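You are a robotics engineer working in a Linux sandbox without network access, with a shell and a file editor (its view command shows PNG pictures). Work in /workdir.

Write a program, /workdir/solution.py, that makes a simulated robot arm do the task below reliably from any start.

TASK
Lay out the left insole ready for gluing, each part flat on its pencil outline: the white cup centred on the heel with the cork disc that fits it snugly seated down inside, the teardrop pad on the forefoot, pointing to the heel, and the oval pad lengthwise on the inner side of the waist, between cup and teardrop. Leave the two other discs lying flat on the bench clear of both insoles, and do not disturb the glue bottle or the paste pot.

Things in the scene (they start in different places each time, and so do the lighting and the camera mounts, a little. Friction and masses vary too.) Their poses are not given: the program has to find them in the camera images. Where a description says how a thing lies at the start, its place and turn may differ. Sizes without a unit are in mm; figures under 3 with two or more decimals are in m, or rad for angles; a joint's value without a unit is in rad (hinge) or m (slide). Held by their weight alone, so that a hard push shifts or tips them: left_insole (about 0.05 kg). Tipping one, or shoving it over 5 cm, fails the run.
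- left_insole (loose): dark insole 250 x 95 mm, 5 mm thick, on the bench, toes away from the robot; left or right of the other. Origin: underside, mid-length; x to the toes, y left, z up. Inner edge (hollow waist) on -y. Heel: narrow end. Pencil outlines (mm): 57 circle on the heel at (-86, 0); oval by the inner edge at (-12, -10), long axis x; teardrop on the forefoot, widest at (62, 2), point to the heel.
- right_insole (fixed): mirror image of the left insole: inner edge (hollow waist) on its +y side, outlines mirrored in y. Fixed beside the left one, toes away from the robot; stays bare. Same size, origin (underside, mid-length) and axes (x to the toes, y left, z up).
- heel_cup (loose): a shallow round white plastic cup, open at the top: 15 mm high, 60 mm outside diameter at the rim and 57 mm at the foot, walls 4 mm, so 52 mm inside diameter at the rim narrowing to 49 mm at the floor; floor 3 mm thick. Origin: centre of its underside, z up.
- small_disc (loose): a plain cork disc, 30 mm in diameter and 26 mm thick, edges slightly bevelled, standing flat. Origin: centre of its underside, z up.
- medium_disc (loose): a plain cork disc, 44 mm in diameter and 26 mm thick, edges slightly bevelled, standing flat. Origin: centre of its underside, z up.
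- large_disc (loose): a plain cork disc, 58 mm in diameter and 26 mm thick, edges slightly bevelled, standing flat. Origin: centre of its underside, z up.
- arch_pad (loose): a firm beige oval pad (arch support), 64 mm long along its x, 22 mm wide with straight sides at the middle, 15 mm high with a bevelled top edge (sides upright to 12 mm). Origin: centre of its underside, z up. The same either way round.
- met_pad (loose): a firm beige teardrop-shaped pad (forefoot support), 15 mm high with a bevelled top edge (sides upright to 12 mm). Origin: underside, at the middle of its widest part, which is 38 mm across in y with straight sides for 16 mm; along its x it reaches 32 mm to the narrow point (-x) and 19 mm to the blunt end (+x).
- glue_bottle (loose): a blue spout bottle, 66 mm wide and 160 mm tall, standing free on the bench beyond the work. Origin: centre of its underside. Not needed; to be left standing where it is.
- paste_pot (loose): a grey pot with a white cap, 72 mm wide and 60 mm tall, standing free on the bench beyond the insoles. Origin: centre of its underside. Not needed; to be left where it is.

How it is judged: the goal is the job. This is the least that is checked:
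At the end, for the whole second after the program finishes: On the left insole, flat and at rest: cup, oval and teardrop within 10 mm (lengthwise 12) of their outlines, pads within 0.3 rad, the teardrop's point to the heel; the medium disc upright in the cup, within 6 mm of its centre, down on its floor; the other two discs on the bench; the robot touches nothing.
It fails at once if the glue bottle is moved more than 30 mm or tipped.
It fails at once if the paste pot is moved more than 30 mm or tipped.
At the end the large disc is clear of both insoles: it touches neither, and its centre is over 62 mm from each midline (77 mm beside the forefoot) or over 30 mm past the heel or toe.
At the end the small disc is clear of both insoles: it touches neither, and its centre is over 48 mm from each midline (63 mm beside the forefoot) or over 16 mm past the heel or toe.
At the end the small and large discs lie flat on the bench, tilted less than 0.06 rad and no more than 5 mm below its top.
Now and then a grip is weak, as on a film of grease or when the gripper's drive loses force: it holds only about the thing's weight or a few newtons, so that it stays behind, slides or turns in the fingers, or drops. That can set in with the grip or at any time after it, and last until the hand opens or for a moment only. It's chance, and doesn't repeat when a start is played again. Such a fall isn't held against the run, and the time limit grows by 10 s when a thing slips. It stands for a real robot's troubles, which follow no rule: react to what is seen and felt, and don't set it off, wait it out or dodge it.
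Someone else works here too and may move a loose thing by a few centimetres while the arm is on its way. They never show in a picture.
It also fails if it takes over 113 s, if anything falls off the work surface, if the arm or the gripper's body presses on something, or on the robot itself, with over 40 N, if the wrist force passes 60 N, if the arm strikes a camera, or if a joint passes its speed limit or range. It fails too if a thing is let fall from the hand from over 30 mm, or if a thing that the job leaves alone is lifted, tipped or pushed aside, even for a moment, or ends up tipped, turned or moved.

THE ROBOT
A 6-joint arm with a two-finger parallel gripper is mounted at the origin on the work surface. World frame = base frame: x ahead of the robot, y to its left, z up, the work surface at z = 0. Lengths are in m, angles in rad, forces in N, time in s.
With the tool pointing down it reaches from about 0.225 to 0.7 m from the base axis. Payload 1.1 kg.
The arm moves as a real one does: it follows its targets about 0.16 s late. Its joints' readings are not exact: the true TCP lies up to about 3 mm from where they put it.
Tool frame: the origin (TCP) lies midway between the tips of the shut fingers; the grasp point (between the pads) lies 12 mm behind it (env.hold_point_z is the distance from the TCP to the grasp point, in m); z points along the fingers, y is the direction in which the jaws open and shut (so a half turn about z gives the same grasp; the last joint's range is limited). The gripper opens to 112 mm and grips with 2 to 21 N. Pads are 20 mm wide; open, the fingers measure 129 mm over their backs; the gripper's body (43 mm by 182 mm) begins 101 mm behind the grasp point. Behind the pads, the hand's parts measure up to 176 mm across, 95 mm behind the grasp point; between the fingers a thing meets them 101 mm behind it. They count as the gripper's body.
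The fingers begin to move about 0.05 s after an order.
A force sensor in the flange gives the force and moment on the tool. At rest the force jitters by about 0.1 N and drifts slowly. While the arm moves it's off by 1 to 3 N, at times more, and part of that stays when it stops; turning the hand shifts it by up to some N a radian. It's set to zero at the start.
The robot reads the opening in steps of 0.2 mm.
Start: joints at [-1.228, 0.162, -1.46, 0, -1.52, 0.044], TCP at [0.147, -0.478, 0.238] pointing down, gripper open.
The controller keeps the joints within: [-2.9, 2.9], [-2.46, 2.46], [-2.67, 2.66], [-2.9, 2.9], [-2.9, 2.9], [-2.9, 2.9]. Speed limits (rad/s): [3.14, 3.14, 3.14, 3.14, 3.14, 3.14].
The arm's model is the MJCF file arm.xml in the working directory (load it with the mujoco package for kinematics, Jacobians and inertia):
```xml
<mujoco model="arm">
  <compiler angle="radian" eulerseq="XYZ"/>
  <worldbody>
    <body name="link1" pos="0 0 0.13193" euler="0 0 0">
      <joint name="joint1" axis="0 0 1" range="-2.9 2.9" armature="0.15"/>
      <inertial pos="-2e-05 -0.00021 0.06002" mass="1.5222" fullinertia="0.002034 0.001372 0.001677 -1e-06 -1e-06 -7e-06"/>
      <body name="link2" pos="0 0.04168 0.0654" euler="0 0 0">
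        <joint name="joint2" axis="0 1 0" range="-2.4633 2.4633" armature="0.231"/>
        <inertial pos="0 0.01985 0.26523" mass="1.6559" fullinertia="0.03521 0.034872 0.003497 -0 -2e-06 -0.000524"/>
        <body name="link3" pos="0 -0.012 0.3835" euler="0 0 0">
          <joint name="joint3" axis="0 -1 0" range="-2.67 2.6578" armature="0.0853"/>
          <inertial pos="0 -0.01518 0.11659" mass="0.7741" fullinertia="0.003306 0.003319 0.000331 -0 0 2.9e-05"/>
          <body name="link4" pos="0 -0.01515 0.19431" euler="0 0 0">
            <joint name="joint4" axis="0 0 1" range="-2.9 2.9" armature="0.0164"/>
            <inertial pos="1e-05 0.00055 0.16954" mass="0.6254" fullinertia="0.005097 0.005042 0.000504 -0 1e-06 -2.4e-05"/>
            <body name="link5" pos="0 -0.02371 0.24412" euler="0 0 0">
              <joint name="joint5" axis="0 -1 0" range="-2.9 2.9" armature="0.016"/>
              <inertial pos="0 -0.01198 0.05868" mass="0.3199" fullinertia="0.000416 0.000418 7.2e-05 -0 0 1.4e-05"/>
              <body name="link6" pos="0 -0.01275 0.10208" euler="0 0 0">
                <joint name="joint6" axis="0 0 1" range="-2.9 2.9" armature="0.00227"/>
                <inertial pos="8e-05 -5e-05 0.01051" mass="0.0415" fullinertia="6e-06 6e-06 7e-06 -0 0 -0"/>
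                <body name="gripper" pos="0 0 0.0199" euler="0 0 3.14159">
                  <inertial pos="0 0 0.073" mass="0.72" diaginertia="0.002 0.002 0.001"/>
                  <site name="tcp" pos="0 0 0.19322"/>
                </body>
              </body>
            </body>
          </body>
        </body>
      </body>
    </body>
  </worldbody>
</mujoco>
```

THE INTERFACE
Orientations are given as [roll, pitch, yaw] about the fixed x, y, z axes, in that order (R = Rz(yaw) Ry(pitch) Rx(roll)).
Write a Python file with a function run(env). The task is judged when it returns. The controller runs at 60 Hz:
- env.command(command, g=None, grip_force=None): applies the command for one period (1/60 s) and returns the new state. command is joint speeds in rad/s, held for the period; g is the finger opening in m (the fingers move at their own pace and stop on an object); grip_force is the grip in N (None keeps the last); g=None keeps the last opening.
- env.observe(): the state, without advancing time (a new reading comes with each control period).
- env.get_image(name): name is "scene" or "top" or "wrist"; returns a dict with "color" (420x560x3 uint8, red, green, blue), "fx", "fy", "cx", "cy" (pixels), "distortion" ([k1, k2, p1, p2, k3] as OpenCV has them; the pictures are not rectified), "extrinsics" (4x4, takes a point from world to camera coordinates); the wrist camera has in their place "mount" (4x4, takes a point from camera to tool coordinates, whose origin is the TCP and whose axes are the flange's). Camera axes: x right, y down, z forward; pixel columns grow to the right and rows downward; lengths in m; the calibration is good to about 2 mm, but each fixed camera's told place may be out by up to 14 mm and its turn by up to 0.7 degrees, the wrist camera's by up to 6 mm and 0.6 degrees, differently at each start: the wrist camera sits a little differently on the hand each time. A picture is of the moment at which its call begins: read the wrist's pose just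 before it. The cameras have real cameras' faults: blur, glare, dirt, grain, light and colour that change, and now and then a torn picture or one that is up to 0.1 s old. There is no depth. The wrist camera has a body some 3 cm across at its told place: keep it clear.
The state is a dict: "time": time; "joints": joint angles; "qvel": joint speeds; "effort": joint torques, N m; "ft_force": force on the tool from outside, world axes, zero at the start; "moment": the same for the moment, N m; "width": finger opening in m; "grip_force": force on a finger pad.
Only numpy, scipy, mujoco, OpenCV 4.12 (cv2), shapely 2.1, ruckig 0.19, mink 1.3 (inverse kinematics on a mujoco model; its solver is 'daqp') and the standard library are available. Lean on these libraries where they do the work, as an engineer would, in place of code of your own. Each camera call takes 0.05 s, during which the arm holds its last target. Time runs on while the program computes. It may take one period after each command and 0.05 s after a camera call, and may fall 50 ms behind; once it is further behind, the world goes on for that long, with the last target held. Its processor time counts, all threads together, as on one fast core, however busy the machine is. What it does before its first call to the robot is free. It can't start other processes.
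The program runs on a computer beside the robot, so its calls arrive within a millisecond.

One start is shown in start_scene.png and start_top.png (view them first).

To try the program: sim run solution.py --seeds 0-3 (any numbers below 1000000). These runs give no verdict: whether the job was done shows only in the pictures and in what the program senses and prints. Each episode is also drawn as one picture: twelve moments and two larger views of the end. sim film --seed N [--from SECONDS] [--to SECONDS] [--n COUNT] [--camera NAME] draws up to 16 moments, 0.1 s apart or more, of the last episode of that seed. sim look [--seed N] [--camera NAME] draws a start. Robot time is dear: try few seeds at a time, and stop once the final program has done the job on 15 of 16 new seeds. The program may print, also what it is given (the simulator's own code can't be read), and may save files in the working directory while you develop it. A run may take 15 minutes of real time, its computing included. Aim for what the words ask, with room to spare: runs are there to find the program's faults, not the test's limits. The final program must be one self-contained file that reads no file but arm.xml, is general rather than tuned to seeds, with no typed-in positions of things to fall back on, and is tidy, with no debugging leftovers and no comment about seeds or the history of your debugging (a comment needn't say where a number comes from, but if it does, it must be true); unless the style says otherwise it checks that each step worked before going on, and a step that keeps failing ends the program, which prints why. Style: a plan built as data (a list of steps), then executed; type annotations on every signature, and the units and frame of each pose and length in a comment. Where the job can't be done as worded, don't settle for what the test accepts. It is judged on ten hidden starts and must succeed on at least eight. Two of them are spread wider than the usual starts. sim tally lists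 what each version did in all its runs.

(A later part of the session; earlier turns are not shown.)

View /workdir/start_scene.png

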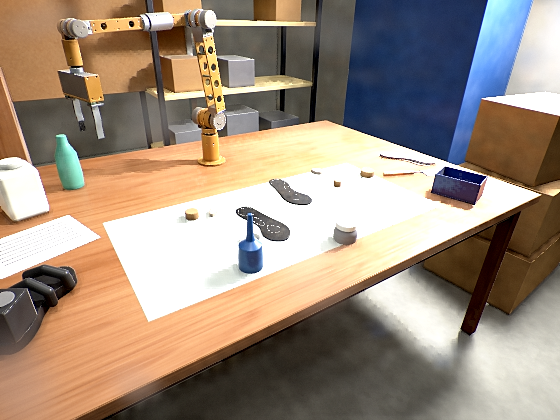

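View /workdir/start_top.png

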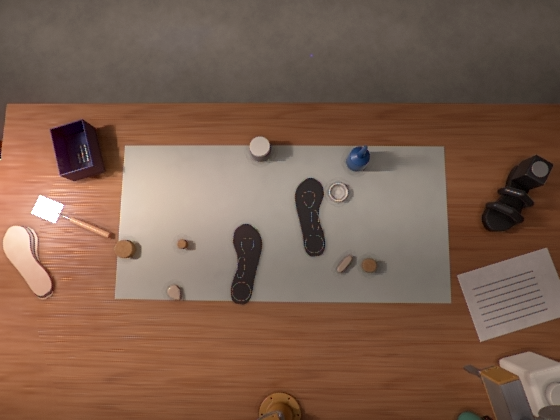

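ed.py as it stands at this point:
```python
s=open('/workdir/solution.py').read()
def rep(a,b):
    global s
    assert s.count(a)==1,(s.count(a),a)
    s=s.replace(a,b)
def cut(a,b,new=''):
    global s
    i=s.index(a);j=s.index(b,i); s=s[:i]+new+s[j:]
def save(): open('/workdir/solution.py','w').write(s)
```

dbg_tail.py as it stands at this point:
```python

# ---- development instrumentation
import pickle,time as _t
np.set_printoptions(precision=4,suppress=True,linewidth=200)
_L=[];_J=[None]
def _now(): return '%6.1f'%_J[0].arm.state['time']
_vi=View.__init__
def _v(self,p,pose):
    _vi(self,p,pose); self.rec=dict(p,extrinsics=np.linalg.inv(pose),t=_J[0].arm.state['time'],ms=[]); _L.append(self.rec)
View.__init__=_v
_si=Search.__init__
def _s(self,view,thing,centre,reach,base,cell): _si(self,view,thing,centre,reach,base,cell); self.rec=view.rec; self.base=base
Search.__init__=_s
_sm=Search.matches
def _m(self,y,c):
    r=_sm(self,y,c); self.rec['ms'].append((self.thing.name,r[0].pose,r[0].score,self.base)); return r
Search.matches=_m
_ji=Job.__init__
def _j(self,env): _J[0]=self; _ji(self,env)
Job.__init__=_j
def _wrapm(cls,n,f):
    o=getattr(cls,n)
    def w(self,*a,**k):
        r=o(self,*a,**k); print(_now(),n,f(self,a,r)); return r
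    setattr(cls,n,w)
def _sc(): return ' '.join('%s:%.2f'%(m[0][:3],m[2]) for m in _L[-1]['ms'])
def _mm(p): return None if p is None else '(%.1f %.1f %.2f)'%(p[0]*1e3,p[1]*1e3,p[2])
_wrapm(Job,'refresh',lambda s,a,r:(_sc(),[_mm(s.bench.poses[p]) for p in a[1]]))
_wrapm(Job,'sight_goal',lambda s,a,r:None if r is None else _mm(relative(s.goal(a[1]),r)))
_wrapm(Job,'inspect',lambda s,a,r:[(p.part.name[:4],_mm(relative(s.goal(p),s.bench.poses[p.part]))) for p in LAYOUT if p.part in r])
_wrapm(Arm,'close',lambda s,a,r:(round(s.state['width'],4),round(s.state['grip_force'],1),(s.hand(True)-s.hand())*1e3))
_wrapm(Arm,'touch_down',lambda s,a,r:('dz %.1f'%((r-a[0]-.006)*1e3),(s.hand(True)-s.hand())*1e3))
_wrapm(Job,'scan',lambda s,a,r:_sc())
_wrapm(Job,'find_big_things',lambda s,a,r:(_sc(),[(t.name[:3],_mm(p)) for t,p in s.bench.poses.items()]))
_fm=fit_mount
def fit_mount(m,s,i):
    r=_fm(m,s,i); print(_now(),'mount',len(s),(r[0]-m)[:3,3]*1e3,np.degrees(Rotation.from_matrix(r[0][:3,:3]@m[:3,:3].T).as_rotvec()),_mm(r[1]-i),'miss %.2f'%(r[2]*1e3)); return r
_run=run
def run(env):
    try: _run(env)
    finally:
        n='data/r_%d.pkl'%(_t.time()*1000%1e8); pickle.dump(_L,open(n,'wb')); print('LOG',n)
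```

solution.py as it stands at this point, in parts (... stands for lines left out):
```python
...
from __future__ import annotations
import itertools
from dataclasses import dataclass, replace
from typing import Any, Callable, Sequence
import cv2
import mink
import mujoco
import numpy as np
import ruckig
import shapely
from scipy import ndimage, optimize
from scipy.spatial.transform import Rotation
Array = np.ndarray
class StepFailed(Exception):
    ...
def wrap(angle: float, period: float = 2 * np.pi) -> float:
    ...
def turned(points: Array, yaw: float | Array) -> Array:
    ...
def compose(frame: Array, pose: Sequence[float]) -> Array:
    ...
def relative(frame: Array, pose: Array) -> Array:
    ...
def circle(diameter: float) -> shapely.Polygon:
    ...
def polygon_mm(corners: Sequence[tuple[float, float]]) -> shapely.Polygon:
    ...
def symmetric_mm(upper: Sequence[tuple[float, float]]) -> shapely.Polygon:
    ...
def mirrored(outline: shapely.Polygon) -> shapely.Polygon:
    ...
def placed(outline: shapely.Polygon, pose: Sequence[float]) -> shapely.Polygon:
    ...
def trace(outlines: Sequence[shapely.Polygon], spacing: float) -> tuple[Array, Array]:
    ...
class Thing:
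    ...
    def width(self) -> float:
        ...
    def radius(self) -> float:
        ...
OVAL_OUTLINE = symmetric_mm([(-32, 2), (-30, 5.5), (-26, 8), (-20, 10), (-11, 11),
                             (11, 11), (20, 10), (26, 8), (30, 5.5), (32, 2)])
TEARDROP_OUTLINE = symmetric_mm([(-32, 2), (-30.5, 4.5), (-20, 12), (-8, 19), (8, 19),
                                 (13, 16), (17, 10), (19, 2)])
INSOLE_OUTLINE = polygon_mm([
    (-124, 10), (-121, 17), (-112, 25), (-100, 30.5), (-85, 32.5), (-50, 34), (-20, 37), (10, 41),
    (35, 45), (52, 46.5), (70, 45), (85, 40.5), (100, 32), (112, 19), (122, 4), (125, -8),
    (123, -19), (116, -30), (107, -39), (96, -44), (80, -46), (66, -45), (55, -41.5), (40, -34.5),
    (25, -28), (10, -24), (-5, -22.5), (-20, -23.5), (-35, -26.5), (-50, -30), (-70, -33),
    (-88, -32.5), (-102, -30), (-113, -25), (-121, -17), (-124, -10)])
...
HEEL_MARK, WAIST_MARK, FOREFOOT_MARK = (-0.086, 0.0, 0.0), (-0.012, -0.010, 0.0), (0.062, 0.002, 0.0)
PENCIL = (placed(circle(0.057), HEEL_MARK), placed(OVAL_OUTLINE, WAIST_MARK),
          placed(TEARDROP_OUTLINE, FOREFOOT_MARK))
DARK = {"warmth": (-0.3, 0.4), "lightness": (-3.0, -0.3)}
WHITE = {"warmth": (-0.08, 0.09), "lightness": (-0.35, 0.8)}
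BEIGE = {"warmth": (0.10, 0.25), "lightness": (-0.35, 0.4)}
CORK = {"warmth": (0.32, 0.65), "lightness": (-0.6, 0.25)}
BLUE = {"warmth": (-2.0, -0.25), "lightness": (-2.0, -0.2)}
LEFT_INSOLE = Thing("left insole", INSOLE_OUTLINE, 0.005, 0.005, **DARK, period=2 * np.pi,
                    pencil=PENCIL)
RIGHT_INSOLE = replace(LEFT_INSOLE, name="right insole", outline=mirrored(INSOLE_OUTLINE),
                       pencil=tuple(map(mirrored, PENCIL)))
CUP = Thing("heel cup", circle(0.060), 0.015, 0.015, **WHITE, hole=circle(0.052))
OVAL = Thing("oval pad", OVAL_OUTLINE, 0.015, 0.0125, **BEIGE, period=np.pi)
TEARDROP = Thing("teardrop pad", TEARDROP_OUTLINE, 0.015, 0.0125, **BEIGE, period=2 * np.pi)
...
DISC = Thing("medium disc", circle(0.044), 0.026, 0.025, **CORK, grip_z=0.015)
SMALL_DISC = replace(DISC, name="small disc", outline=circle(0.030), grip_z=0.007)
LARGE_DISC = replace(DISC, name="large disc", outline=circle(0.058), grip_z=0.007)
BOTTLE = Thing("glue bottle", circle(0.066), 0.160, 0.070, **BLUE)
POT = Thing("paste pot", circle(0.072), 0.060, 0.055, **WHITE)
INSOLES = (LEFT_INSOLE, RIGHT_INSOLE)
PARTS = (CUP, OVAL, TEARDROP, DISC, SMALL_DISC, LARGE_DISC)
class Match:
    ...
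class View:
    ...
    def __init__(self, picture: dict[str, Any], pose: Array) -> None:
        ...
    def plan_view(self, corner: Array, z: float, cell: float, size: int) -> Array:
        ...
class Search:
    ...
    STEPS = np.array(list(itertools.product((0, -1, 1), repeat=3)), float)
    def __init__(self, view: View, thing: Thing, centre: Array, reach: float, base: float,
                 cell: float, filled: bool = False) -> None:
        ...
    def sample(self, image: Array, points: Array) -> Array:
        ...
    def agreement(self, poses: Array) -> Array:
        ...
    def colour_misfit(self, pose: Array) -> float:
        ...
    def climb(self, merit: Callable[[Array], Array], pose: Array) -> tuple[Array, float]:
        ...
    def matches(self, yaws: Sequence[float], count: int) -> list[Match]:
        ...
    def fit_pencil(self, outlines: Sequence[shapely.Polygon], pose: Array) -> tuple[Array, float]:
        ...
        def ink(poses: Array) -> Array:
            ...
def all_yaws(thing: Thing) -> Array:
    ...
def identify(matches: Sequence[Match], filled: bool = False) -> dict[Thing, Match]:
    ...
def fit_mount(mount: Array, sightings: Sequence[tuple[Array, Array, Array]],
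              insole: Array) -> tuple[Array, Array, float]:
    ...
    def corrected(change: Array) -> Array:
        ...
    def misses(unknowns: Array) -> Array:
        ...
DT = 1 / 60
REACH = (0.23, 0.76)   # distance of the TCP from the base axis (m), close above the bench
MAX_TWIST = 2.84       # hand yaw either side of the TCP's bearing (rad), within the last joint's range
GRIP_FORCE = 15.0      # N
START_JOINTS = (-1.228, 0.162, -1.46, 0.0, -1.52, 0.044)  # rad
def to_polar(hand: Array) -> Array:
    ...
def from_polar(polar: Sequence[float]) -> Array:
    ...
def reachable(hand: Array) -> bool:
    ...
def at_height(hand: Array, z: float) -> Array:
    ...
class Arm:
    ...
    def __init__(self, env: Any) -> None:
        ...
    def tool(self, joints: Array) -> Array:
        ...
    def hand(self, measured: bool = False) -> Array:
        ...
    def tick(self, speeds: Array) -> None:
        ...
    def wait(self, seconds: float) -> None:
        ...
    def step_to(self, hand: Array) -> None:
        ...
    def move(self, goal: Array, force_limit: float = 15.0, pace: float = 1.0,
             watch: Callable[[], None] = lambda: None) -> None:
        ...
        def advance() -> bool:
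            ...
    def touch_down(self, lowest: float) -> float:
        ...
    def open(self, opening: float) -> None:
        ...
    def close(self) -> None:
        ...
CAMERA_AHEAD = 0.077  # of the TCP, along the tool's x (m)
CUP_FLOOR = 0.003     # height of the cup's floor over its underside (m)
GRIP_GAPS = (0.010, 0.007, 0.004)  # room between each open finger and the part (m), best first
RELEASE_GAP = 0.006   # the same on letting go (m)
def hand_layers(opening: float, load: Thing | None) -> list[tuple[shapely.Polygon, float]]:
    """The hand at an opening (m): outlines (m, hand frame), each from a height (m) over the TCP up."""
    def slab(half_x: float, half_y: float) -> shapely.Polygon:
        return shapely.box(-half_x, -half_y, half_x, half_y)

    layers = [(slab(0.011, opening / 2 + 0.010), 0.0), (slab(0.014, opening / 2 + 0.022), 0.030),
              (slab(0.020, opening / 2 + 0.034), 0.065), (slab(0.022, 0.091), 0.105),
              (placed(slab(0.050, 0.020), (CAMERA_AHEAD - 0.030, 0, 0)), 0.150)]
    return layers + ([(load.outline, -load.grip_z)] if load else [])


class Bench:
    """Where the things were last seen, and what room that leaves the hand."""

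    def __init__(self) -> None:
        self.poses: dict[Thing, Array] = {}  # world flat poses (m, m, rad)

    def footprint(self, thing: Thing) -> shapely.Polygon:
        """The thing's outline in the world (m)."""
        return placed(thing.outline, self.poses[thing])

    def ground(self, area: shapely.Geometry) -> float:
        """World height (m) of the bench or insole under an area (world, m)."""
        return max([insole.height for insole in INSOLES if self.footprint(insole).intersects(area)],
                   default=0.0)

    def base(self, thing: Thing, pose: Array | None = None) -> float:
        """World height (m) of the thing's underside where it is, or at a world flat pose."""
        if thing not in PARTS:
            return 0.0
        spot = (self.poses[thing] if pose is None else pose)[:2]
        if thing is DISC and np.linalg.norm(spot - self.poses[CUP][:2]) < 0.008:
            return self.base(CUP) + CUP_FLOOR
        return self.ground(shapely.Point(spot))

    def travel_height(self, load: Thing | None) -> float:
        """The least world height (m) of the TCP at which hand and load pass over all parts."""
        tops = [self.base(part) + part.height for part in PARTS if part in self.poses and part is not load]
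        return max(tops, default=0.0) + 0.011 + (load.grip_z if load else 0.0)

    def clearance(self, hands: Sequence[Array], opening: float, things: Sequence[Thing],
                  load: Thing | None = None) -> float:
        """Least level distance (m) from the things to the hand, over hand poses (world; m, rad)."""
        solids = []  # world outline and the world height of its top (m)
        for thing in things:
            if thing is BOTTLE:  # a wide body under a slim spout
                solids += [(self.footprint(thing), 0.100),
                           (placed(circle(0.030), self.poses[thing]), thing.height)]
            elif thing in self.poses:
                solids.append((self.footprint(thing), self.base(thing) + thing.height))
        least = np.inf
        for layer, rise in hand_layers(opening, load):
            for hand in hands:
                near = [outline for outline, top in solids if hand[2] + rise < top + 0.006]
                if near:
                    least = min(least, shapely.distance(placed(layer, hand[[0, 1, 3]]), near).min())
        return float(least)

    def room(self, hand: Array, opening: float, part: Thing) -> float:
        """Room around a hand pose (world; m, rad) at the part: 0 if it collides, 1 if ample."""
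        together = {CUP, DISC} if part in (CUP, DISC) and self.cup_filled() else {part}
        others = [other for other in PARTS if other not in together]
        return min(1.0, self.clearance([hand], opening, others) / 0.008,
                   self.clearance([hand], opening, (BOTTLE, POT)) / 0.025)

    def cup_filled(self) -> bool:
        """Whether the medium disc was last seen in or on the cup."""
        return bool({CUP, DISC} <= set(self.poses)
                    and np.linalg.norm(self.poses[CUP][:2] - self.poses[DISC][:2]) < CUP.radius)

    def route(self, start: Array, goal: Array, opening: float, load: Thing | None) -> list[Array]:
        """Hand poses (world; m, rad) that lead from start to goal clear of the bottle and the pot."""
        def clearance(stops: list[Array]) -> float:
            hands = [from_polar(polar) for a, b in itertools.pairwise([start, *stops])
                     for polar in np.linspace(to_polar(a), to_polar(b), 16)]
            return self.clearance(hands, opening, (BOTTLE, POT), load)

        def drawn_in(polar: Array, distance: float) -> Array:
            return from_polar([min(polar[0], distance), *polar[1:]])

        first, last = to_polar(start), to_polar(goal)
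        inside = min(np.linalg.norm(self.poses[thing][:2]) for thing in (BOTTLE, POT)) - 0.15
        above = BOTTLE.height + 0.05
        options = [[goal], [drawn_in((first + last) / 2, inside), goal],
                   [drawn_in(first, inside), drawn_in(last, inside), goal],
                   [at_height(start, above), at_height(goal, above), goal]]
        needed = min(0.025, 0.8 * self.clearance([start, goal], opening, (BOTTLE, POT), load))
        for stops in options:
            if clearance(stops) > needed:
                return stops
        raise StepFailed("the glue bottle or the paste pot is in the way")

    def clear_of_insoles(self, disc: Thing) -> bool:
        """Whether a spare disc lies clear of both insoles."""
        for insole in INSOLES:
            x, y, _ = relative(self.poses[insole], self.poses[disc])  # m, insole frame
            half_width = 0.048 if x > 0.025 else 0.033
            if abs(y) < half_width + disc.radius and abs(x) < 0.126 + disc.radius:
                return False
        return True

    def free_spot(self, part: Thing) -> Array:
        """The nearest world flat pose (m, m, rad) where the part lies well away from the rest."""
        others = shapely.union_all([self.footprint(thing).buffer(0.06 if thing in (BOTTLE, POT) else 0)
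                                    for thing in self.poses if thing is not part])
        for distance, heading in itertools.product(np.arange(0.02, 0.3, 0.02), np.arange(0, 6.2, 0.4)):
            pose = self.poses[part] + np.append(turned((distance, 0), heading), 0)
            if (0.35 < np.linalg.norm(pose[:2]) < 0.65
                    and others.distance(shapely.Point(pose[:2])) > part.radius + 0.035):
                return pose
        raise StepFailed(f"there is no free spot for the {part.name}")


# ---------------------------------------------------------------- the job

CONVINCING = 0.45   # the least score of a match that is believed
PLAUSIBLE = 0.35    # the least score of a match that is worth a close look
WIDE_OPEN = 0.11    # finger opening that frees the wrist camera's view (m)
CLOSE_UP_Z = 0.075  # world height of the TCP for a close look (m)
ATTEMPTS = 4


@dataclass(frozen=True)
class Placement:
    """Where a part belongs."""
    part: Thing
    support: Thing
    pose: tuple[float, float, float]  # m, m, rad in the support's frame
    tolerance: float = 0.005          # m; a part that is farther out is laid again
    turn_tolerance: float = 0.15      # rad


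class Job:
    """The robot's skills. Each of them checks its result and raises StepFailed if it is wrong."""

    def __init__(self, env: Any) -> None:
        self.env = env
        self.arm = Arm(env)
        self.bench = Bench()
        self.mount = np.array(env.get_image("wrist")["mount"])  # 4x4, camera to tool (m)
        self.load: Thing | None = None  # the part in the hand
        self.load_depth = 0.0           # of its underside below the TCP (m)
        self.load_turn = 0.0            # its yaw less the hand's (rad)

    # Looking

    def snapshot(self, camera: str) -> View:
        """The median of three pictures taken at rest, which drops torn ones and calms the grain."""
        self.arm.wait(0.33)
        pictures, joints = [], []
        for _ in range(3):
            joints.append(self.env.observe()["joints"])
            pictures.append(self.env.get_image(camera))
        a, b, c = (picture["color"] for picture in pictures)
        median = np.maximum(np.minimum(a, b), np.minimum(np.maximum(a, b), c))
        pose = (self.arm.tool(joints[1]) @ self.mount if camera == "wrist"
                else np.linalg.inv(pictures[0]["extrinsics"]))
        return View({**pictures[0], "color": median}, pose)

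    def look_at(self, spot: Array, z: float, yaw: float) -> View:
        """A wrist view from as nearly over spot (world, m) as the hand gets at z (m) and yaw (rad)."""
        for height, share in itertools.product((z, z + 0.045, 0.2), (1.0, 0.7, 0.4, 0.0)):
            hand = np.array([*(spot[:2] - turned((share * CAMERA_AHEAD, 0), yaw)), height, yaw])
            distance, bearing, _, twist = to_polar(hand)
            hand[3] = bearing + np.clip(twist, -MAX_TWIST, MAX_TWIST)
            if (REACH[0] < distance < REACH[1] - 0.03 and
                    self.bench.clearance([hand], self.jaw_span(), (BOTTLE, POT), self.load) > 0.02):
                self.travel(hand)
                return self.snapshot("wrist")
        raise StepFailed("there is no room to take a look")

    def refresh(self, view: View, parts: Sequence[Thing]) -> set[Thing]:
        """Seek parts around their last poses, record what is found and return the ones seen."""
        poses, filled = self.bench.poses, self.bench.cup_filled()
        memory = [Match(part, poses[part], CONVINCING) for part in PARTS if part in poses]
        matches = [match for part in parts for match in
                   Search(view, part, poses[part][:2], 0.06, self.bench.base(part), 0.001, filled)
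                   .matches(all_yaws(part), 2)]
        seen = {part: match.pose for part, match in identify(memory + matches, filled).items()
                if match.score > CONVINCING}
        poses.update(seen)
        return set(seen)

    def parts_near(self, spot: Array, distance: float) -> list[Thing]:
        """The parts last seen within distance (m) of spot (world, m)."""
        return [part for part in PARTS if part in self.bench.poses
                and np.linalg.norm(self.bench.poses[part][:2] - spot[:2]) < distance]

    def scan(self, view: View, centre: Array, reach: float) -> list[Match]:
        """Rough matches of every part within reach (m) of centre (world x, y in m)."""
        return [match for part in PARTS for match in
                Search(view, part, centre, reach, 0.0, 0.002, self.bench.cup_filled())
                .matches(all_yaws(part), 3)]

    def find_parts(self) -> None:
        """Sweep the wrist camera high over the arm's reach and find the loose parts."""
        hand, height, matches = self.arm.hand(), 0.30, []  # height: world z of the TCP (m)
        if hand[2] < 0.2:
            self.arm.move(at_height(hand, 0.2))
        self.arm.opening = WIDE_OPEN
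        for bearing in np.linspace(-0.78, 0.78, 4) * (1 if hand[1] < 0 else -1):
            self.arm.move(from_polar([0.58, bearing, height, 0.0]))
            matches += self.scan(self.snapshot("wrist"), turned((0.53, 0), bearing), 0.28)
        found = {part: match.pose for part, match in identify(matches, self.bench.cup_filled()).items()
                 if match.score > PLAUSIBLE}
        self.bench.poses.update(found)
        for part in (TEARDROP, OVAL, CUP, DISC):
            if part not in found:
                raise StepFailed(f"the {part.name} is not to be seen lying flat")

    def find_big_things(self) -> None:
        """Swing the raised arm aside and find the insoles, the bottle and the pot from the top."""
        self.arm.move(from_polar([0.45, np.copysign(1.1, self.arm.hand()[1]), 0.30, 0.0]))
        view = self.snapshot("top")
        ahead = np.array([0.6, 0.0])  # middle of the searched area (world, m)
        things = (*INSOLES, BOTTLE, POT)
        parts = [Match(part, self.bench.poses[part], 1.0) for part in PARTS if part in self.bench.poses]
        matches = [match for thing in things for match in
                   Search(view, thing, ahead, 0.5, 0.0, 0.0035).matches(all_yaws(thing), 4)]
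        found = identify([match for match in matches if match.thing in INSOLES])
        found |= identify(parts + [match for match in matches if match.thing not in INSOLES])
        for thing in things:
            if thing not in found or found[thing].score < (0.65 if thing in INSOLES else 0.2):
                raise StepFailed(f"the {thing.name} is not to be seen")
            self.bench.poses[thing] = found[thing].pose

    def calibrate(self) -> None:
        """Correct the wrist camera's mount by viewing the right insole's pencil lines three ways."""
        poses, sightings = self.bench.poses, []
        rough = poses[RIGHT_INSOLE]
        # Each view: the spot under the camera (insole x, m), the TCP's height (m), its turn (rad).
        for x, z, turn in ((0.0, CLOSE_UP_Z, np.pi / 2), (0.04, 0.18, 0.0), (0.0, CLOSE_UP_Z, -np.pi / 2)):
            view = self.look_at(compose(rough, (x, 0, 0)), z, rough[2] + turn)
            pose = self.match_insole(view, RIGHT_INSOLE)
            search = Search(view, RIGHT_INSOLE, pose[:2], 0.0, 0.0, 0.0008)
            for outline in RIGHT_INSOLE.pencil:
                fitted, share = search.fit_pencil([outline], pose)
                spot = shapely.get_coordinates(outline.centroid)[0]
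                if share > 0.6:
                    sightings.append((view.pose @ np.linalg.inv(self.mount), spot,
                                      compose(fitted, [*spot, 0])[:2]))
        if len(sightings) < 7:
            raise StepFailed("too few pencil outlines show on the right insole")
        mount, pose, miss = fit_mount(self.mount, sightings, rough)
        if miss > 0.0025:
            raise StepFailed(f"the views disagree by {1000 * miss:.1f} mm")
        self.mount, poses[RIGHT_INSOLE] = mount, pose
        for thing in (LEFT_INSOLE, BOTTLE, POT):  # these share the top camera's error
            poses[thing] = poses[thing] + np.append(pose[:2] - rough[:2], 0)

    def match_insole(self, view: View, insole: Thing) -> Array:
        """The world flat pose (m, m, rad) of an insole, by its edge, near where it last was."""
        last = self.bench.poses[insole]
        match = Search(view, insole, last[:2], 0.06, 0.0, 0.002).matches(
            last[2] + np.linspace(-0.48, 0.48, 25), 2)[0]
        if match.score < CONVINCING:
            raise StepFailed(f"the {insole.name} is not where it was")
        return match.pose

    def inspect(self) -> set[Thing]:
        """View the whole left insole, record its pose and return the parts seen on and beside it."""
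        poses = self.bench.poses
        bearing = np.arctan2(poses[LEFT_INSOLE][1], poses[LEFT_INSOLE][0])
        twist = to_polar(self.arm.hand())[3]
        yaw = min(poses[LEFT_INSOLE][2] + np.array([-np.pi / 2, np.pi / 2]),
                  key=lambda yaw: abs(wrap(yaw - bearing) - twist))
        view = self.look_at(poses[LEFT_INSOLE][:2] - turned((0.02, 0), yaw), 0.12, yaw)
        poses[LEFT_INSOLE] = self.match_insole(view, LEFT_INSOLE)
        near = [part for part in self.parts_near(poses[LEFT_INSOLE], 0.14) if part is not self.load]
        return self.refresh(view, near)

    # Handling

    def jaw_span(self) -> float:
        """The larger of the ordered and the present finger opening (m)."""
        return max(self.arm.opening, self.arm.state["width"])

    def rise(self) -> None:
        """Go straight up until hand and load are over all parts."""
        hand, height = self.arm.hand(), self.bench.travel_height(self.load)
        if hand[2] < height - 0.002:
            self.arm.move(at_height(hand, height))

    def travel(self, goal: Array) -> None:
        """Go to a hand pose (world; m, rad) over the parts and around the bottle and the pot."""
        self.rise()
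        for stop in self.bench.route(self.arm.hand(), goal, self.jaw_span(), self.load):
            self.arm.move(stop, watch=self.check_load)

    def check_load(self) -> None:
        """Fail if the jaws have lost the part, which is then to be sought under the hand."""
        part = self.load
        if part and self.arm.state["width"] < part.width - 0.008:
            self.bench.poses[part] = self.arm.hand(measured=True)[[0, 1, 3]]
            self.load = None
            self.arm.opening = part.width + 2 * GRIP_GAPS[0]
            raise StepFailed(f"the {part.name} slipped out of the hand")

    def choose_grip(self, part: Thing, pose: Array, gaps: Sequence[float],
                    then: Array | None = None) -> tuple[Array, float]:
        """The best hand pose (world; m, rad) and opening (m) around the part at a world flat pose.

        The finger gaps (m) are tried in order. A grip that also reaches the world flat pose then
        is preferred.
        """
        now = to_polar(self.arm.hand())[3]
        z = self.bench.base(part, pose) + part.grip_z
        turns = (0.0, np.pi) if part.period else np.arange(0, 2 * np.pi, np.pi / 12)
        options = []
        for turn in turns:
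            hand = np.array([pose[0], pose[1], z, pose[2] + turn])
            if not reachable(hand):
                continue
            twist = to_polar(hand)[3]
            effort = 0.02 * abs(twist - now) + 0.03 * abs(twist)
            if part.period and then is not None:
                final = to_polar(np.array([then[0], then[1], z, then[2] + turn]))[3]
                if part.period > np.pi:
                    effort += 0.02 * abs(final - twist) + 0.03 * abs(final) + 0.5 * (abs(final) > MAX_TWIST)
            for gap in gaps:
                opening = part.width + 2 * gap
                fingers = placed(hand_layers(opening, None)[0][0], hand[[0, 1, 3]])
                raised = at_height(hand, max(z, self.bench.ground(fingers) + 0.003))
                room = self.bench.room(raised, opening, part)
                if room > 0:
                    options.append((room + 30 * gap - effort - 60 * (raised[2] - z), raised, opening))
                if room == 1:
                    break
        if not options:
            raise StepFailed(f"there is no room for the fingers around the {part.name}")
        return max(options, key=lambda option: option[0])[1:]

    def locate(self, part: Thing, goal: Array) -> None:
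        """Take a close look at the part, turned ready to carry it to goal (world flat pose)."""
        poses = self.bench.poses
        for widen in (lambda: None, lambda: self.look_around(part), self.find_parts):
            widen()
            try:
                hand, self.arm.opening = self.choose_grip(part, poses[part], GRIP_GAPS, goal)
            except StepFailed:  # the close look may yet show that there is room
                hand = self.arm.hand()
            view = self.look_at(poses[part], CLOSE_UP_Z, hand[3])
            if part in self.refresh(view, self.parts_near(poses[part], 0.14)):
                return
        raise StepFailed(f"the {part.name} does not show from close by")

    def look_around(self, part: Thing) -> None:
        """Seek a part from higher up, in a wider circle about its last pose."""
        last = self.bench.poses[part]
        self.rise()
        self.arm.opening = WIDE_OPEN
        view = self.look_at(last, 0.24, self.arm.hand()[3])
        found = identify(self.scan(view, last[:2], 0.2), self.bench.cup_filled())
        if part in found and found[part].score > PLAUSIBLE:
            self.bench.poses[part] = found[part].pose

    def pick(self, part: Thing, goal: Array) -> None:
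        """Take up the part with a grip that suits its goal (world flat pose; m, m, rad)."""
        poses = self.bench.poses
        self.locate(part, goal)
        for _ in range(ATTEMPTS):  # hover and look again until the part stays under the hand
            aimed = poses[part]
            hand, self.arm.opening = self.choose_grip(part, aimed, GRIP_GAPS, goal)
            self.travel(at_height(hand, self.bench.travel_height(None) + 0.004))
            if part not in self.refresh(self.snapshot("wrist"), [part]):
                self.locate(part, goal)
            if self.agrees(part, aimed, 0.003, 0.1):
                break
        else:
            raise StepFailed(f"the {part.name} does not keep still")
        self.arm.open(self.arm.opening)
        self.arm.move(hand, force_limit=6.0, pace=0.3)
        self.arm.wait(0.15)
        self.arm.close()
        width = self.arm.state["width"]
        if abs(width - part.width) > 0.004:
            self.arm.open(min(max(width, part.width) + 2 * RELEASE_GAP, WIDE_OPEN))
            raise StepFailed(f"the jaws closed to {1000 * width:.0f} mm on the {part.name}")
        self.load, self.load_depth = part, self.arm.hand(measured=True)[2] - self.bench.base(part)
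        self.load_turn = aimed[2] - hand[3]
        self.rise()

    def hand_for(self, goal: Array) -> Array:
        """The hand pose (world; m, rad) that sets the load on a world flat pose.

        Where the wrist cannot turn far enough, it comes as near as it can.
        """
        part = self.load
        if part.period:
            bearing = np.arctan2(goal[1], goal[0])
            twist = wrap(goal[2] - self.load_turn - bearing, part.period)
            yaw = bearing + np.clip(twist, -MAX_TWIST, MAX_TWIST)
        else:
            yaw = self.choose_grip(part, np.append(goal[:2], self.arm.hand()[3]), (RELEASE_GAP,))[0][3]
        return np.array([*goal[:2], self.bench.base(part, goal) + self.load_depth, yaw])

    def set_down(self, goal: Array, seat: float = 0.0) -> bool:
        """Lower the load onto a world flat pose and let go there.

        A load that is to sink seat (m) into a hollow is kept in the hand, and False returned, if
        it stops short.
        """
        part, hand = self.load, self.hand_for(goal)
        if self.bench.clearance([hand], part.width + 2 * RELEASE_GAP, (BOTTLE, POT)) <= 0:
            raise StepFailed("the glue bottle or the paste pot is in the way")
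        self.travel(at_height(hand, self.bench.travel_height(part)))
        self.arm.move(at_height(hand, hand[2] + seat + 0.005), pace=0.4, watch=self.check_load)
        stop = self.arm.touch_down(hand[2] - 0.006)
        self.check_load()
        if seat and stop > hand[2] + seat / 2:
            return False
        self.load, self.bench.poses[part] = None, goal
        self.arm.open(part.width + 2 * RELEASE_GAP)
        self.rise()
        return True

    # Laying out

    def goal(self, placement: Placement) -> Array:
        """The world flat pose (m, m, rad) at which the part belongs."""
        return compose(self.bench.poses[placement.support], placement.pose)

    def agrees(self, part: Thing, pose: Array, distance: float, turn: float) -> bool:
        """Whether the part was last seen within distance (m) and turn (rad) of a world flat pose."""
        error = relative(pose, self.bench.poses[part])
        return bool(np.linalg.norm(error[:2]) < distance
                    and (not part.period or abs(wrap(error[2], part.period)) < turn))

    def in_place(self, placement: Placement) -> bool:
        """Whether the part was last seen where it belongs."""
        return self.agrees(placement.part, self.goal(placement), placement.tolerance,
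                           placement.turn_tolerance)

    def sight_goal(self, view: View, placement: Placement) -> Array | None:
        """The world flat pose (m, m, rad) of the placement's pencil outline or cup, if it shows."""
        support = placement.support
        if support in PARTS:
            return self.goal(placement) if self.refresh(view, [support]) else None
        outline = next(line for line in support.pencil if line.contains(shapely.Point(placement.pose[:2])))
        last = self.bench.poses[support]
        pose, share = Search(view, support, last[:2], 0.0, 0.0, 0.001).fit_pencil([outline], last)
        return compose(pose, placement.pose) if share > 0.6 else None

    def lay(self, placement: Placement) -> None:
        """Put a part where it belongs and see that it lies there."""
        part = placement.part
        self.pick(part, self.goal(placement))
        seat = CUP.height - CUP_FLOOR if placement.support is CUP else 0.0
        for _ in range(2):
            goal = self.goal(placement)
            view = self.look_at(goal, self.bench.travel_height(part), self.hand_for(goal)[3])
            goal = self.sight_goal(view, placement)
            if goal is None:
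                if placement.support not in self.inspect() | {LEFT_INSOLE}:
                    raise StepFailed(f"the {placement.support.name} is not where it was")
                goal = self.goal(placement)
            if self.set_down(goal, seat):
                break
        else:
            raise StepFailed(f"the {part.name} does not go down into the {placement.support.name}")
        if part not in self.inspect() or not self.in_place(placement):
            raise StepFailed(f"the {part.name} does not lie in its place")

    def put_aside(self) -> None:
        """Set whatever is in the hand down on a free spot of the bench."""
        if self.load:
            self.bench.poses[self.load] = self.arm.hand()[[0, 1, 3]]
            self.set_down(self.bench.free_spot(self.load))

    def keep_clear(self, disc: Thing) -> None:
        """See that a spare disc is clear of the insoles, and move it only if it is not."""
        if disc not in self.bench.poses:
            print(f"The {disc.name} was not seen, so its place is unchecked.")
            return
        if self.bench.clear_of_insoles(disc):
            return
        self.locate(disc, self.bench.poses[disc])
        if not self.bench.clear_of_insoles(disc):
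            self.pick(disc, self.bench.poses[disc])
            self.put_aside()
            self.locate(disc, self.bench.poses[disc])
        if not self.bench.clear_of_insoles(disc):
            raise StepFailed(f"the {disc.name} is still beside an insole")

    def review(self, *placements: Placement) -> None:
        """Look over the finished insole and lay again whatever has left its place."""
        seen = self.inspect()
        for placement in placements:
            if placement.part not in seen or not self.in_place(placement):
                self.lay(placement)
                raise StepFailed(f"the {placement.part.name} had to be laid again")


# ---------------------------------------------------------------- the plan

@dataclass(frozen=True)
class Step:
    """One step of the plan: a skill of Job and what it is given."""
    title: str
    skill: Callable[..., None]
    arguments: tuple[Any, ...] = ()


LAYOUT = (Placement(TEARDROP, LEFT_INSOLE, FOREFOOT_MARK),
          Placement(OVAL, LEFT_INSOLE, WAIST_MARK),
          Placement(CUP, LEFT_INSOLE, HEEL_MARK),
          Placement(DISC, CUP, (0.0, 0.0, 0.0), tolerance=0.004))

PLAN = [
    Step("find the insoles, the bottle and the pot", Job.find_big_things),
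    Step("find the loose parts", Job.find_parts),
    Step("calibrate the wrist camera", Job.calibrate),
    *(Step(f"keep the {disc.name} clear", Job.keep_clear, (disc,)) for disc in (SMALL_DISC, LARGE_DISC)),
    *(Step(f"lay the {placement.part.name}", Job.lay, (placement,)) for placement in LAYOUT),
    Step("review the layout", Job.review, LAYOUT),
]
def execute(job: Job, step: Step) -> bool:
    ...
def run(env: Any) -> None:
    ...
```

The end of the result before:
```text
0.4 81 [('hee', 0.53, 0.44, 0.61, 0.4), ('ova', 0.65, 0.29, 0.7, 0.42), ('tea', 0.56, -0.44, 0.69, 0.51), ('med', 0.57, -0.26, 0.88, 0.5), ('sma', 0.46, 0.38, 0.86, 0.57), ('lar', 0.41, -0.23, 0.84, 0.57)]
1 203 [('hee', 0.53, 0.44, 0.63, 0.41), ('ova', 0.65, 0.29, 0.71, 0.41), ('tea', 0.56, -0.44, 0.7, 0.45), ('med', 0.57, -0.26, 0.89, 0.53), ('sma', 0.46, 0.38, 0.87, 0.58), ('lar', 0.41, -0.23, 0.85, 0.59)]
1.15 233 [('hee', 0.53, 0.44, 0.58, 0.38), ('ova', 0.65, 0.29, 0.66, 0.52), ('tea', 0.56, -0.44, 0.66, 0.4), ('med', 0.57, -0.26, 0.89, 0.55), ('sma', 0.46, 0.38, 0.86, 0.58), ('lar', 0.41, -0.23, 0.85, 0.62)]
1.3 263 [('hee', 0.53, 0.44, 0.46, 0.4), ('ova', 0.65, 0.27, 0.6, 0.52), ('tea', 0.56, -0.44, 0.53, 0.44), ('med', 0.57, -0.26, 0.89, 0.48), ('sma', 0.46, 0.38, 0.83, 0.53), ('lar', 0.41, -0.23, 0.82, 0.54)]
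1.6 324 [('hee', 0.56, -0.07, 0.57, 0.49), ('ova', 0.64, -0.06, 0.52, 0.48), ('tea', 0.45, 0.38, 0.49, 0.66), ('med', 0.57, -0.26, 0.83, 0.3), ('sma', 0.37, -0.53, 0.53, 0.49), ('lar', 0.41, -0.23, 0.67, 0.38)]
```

```bash
cd /workdir; cat solution.py dbg_tail.py > dev.py; time sim run dev.py --seeds 0-3
```

```text
seed 0: stopped at 3.26 s: the program stopped with an error, or used up its computing time (3.26 s, 0.66 s of it while the program computed)
  peaks (forces smoothed over 0.04 s; joint_speed as a share of its limit): {'wrist_N': 1.81, 'joint_speed': 0.28}
  printed:
    Traceback (most recent call last):
      File "/workdir/dev.py", line 1095, in run
        try: _run(env)
             ~~~~^^^^^
      File "/workdir/dev.py", line 1052, in run
        if not execute(job, step):
               ~~~~~~~^^^^^^^^^^^
      File "/workdir/dev.py", line 1040, in execute
        step.skill(job, *step.arguments)
        ~~~~~~~~~~^^^^^^^^^^^^^^^^^^^^^^
      File "/workdir/dev.py", line 719, in find_parts
        matches += self.scan(self.snapshot("wrist"), turned((0.53, 0), bearing), 0.28)
                   ~~~~~~~~~^^^^^^^^^^^^^^^^^^^^^^^^^^^^^^^^^^^^^^^^^^^^^^^^^^^^^^^^^^
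      File "/workdir/dev.py", line 1079, in w
        r=o(self,*a,**k); print(_now(),n,f(self,a,r)); return r
      File "/workdir/dev.py", line 708, in scan
        Search(view, part, centre, reach, 0.0, 0.002, self.bench.cup_filled())
        ~~~~~~^^^^^^^^^^^^^^^^^^^^^^^^^^^^^^^^^^^^^^^^^^^^^^^^^^^^^^^^^^^^^^^^
    TypeError: _s() takes 7 positional arguments but 8 were given
    LOG data/r_16429209.pkl
seed 1: stopped at 3.26 s: the program stopped with an error, or used up its computing time (3.26 s, 0.66 s of it while the program computed)
  peaks (forces smoothed over 0.04 s; joint_speed as a share of its limit): {'wrist_N': 1.81, 'joint_speed': 0.28}
  printed:
    Traceback (most recent call last):
      File "/workdir/dev.py", line 1095, in run
        try: _run(env)
             ~~~~^^^^^
      File "/workdir/dev.py", line 1052, in run
        if not execute(job, step):
               ~~~~~~~^^^^^^^^^^^
      File "/workdir/dev.py", line 1040, in execute
        step.skill(job, *step.arguments)
        ~~~~~~~~~~^^^^^^^^^^^^^^^^^^^^^^
      File "/workdir/dev.py", line 719, in find_parts
        matches += self.scan(self.snapshot("wrist"), turned((0.53, 0), bearing), 0.28)
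                   ~~~~~~~~~^^^^^^^^^^^^^^^^^^^^^^^^^^^^^^^^^^^^^^^^^^^^^^^^^^^^^^^^^^
      File "/workdir/dev.py", line 1079, in w
        r=o(self,*a,**k); print(_now(),n,f(self,a,r)); return r
      File "/workdir/dev.py", line 708, in scan
        Search(view, part, centre, reach, 0.0, 0.002, self.bench.cup_filled())
        ~~~~~~^^^^^^^^^^^^^^^^^^^^^^^^^^^^^^^^^^^^^^^^^^^^^^^^^^^^^^^^^^^^^^^^
    TypeError: _s() takes 7 positional arguments but 8 were given
    LOG data/r_16429505.pkl
seed 2: stopped at 3.29 s: the program stopped with an error, or used up its computing time (3.29 s, 0.69 s of it while the program computed)
  peaks (forces smoothed over 0.04 s; joint_speed as a share of its limit): {'wrist_N': 1.81, 'joint_speed': 0.28}
  printed:
    Traceback (most recent call last):
      File "/workdir/dev.py", line 1095, in run
        try: _run(env)
             ~~~~^^^^^
      File "/workdir/dev.py", line 1052, in run
        if not execute(job, step):
               ~~~~~~~^^^^^^^^^^^
      File "/workdir/dev.py", line 1040, in execute
        step.skill(job, *step.arguments)
        ~~~~~~~~~~^^^^^^^^^^^^^^^^^^^^^^
      File "/workdir/dev.py", line 719, in find_parts
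        matches += self.scan(self.snapshot("wrist"), turned((0.53, 0), bearing), 0.28)
                   ~~~~~~~~~^^^^^^^^^^^^^^^^^^^^^^^^^^^^^^^^^^^^^^^^^^^^^^^^^^^^^^^^^^
      File "/workdir/dev.py", line 1079, in w
        r=o(self,*a,**k); print(_now(),n,f(self,a,r)); return r
      File "/workdir/dev.py", line 708, in scan
        Search(view, part, centre, reach, 0.0, 0.002, self.bench.cup_filled())
        ~~~~~~^^^^^^^^^^^^^^^^^^^^^^^^^^^^^^^^^^^^^^^^^^^^^^^^^^^^^^^^^^^^^^^^
    TypeError: _s() takes 7 positional arguments but 8 were given
    LOG data/r_16429484.pkl
seed 3: stopped at 3.32 s: the program stopped with an error, or used up its computing time (3.32 s, 0.72 s of it while the program computed)
  peaks (forces smoothed over 0.04 s; joint_speed as a share of its limit): {'wrist_N': 1.81, 'joint_speed': 0.28}
  printed:
    Traceback (most recent call last):
      File "/workdir/dev.py", line 1095, in run
        try: _run(env)
             ~~~~^^^^^
      File "/workdir/dev.py", line 1052, in run
        if not execute(job, step):
               ~~~~~~~^^^^^^^^^^^
      File "/workdir/dev.py", line 1040, in execute
        step.skill(job, *step.arguments)
        ~~~~~~~~~~^^^^^^^^^^^^^^^^^^^^^^
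      File "/workdir/dev.py", line 719, in find_parts
        matches += self.scan(self.snapshot("wrist"), turned((0.53, 0), bearing), 0.28)
                   ~~~~~~~~~^^^^^^^^^^^^^^^^^^^^^^^^^^^^^^^^^^^^^^^^^^^^^^^^^^^^^^^^^^
      File "/workdir/dev.py", line 1079, in w
        r=o(self,*a,**k); print(_now(),n,f(self,a,r)); return r
      File "/workdir/dev.py", line 708, in scan
        Search(view, part, centre, reach, 0.0, 0.002, self.bench.cup_filled())
        ~~~~~~^^^^^^^^^^^^^^^^^^^^^^^^^^^^^^^^^^^^^^^^^^^^^^^^^^^^^^^^^^^^^^^^
    TypeError: _s() takes 7 positional arguments but 8 were given
    LOG data/r_16429518.pkl
seed 0 drawn, picture: /workdir/pics/film_11_0.png
seed 1 drawn, picture: /workdir/pics/film_11_1.png
seed 2 drawn, picture: /workdir/pics/film_11_2.png
seed 3 drawn, picture: /workdir/pics/film_11_3.png
4 run

real	0m8.804s
user	0m0.028s
sys	0m0.015s
```

```bash
cd /workdir; sed -i 's/base,cell): _si(self,view,thing,centre,reach,base,cell)/base,*a): _si(self,view,thing,centre,reach,base,*a)/' dbg_tail.py
python - <<'E'
from ed import *
a='    Step("find the insoles, the bottle and the pot", Job.find_big_things),\n';b='    Step("find the loose parts", Job.find_parts),\n'
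rep(a+b,b+a);save()
E
wc -l solution.py; grep -o 'def [a-z_]*' solution.py | sort | uniq -d; cat solution.py dbg_tail.py > dev.py; time sim run dev.py --seeds 0
```

```text
1055 solution.py
def __init__
def clearance
seed 0: ran (73.66 s, 3.52 s of it while the program computed)
  peaks (forces smoothed over 0.04 s; joint_speed as a share of its limit): {'wrist_N': 3.77, 'joint_speed': 0.73}
  printed:
       1.4 scan hee:0.41 ova:0.42 tea:0.71 med:0.86 sma:0.58 lar:0.75
       3.5 scan hee:0.25 ova:0.24 tea:0.32 med:0.89 sma:0.50 lar:0.83
       5.6 scan hee:0.56 ova:0.72 tea:0.41 med:0.52 sma:0.82 lar:0.23
       7.7 scan hee:0.64 ova:0.35 tea:0.43 med:0.47 sma:0.87 lar:0.33
      15.9 mount 9 [ 2.4465 -0.5727  2.1063] [-0.1662  0.1494 -0.0394] (-7.5 2.1 0.02) miss 0.11
      17.7 refresh ('tea:0.78', ['(556.7 -443.4 5.36)'])
      18.9 refresh ('tea:0.73', ['(556.1 -443.9 5.36)'])
      20.3 close (0.0378, 15.0, array([ 0.0663, -0.1651,  0.6555,  0.0241]))
      22.6 sight_goal (-2.8 -1.1 0.01)
      24.9 touch_down ('dz -0.0', array([-0.028 ,  1.1368,  0.0036,  1.7195]))
      27.0 refresh ('lef:0.84 ova:-0.95 tea:0.90', ['(652.1 285.2 1.47)', '(702.9 145.4 6.11)'])
      27.0 inspect [('tear', '(-1.1 2.7 -0.01)')]
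      28.5 refresh ('ova:0.74', ['(655.8 281.6 1.46)'])
      29.5 refresh ('ova:0.78', ['(656.7 281.8 1.47)'])
      30.9 close (0.0219, 15.0, array([ 0.272 , -0.1899,  0.6573, -0.3013]))
      32.9 sight_goal (-0.3 1.7 0.00)
      35.1 touch_down ('dz -0.1', array([0.2554, 0.0058, 0.0009, 0.3147]))
      37.2 refresh ('lef:0.85 ova:0.91 tea:0.90', ['(628.5 144.6 2.98)', '(703.1 145.4 6.11)'])
      37.2 inspect [('tear', '(-0.6 2.5 -0.01)'), ('oval', '(-0.1 1.7 -3.14)')]
      39.1 refresh ('hee:0.72 sma:0.82', ['(532.0 444.2 0.00)', '(464.5 381.5 0.00)'])
      40.2 refresh ('hee:0.60', ['(535.0 438.7 0.00)'])
      41.0 refresh ('hee:0.59', ['(534.5 438.5 0.00)'])
      42.4 close (0.0585, 15.0, array([-0.105 ,  0.1635,  0.6916,  0.3702]))
      44.2 sight_goal (0.3 2.1 0.01)
      46.4 touch_down ('dz -0.2', array([ 0.2665, -0.0137, -0.0377,  0.8149]))
      48.4 refresh ('lef:0.83 hee:0.77 ova:0.91 tea:0.90', ['(559.2 164.7 0.00)', '(628.4 144.5 2.98)', '(702.8 145.3 6.10)'])
      48.4 inspect [('tear', '(-1.6 1.8 -0.03)'), ('oval', '(-1.0 1.9 3.13)'), ('heel', '(1.6 1.6 0.15)')]
      50.2 refresh ('med:0.89', ['(567.9 -265.3 0.00)'])
      51.3 refresh ('med:0.81', ['(568.9 -266.5 0.00)'])
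      52.7 close (0.0428, 15.0, array([-0.0034, -0.1704,  0.5974,  0.1696]))
    Could not lay the medium disc at 53 s: there is no room for the fingers around the medium disc.
      55.0 touch_down ('dz -0.0', array([-0.0785, -0.735 , -0.0218, -0.8976]))
      56.6 refresh ('med:0.89', ['(587.9 -266.3 0.00)'])
      57.8 refresh ('med:0.82', ['(588.9 -267.3 0.00)'])
      59.1 close (0.0428, 15.0, array([-0.0036, -0.1536,  0.6077, -0.1974]))
    Could not lay the medium disc at 60 s: there is no room for the fingers around the medium disc.
      61.4 touch_down ('dz -0.1', array([ 0.2291, -0.22  ,  0.0114,  0.1059]))
      63.0 refresh ('med:0.89', ['(587.6 -246.8 0.00)'])
      64.1 refresh ('med:0.82', ['(588.6 -247.8 0.00)'])
      65.5 close (0.0428, 15.0, array([ 0.0232, -0.1546,  0.6114,  0.0409]))
    Could not lay the medium disc at 66 s: there is no room for the fingers around the medium disc.
      67.8 touch_down ('dz -0.1', array([ 0.2676, -0.222 ,  0.006 ,  0.0168]))
      69.4 refresh ('med:0.89', ['(587.5 -227.5 0.00)'])
      70.5 refresh ('med:0.82', ['(588.3 -228.3 0.00)'])
      71.9 close (0.0428, 15.0, array([-0.266 , -0.7135,  0.5733, -1.1473]))
    Could not lay the medium disc at 72 s: there is no room for the fingers around the medium disc.
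    Giving up: 4 attempts to lay the medium disc failed, for the reasons above.
    LOG data/r_16566258.pkl
seed 0 drawn, picture: /workdir/pics/film_12_0.png
1 run

real	1m27.727s
user	0m0.029s
sys	0m0.009s
```

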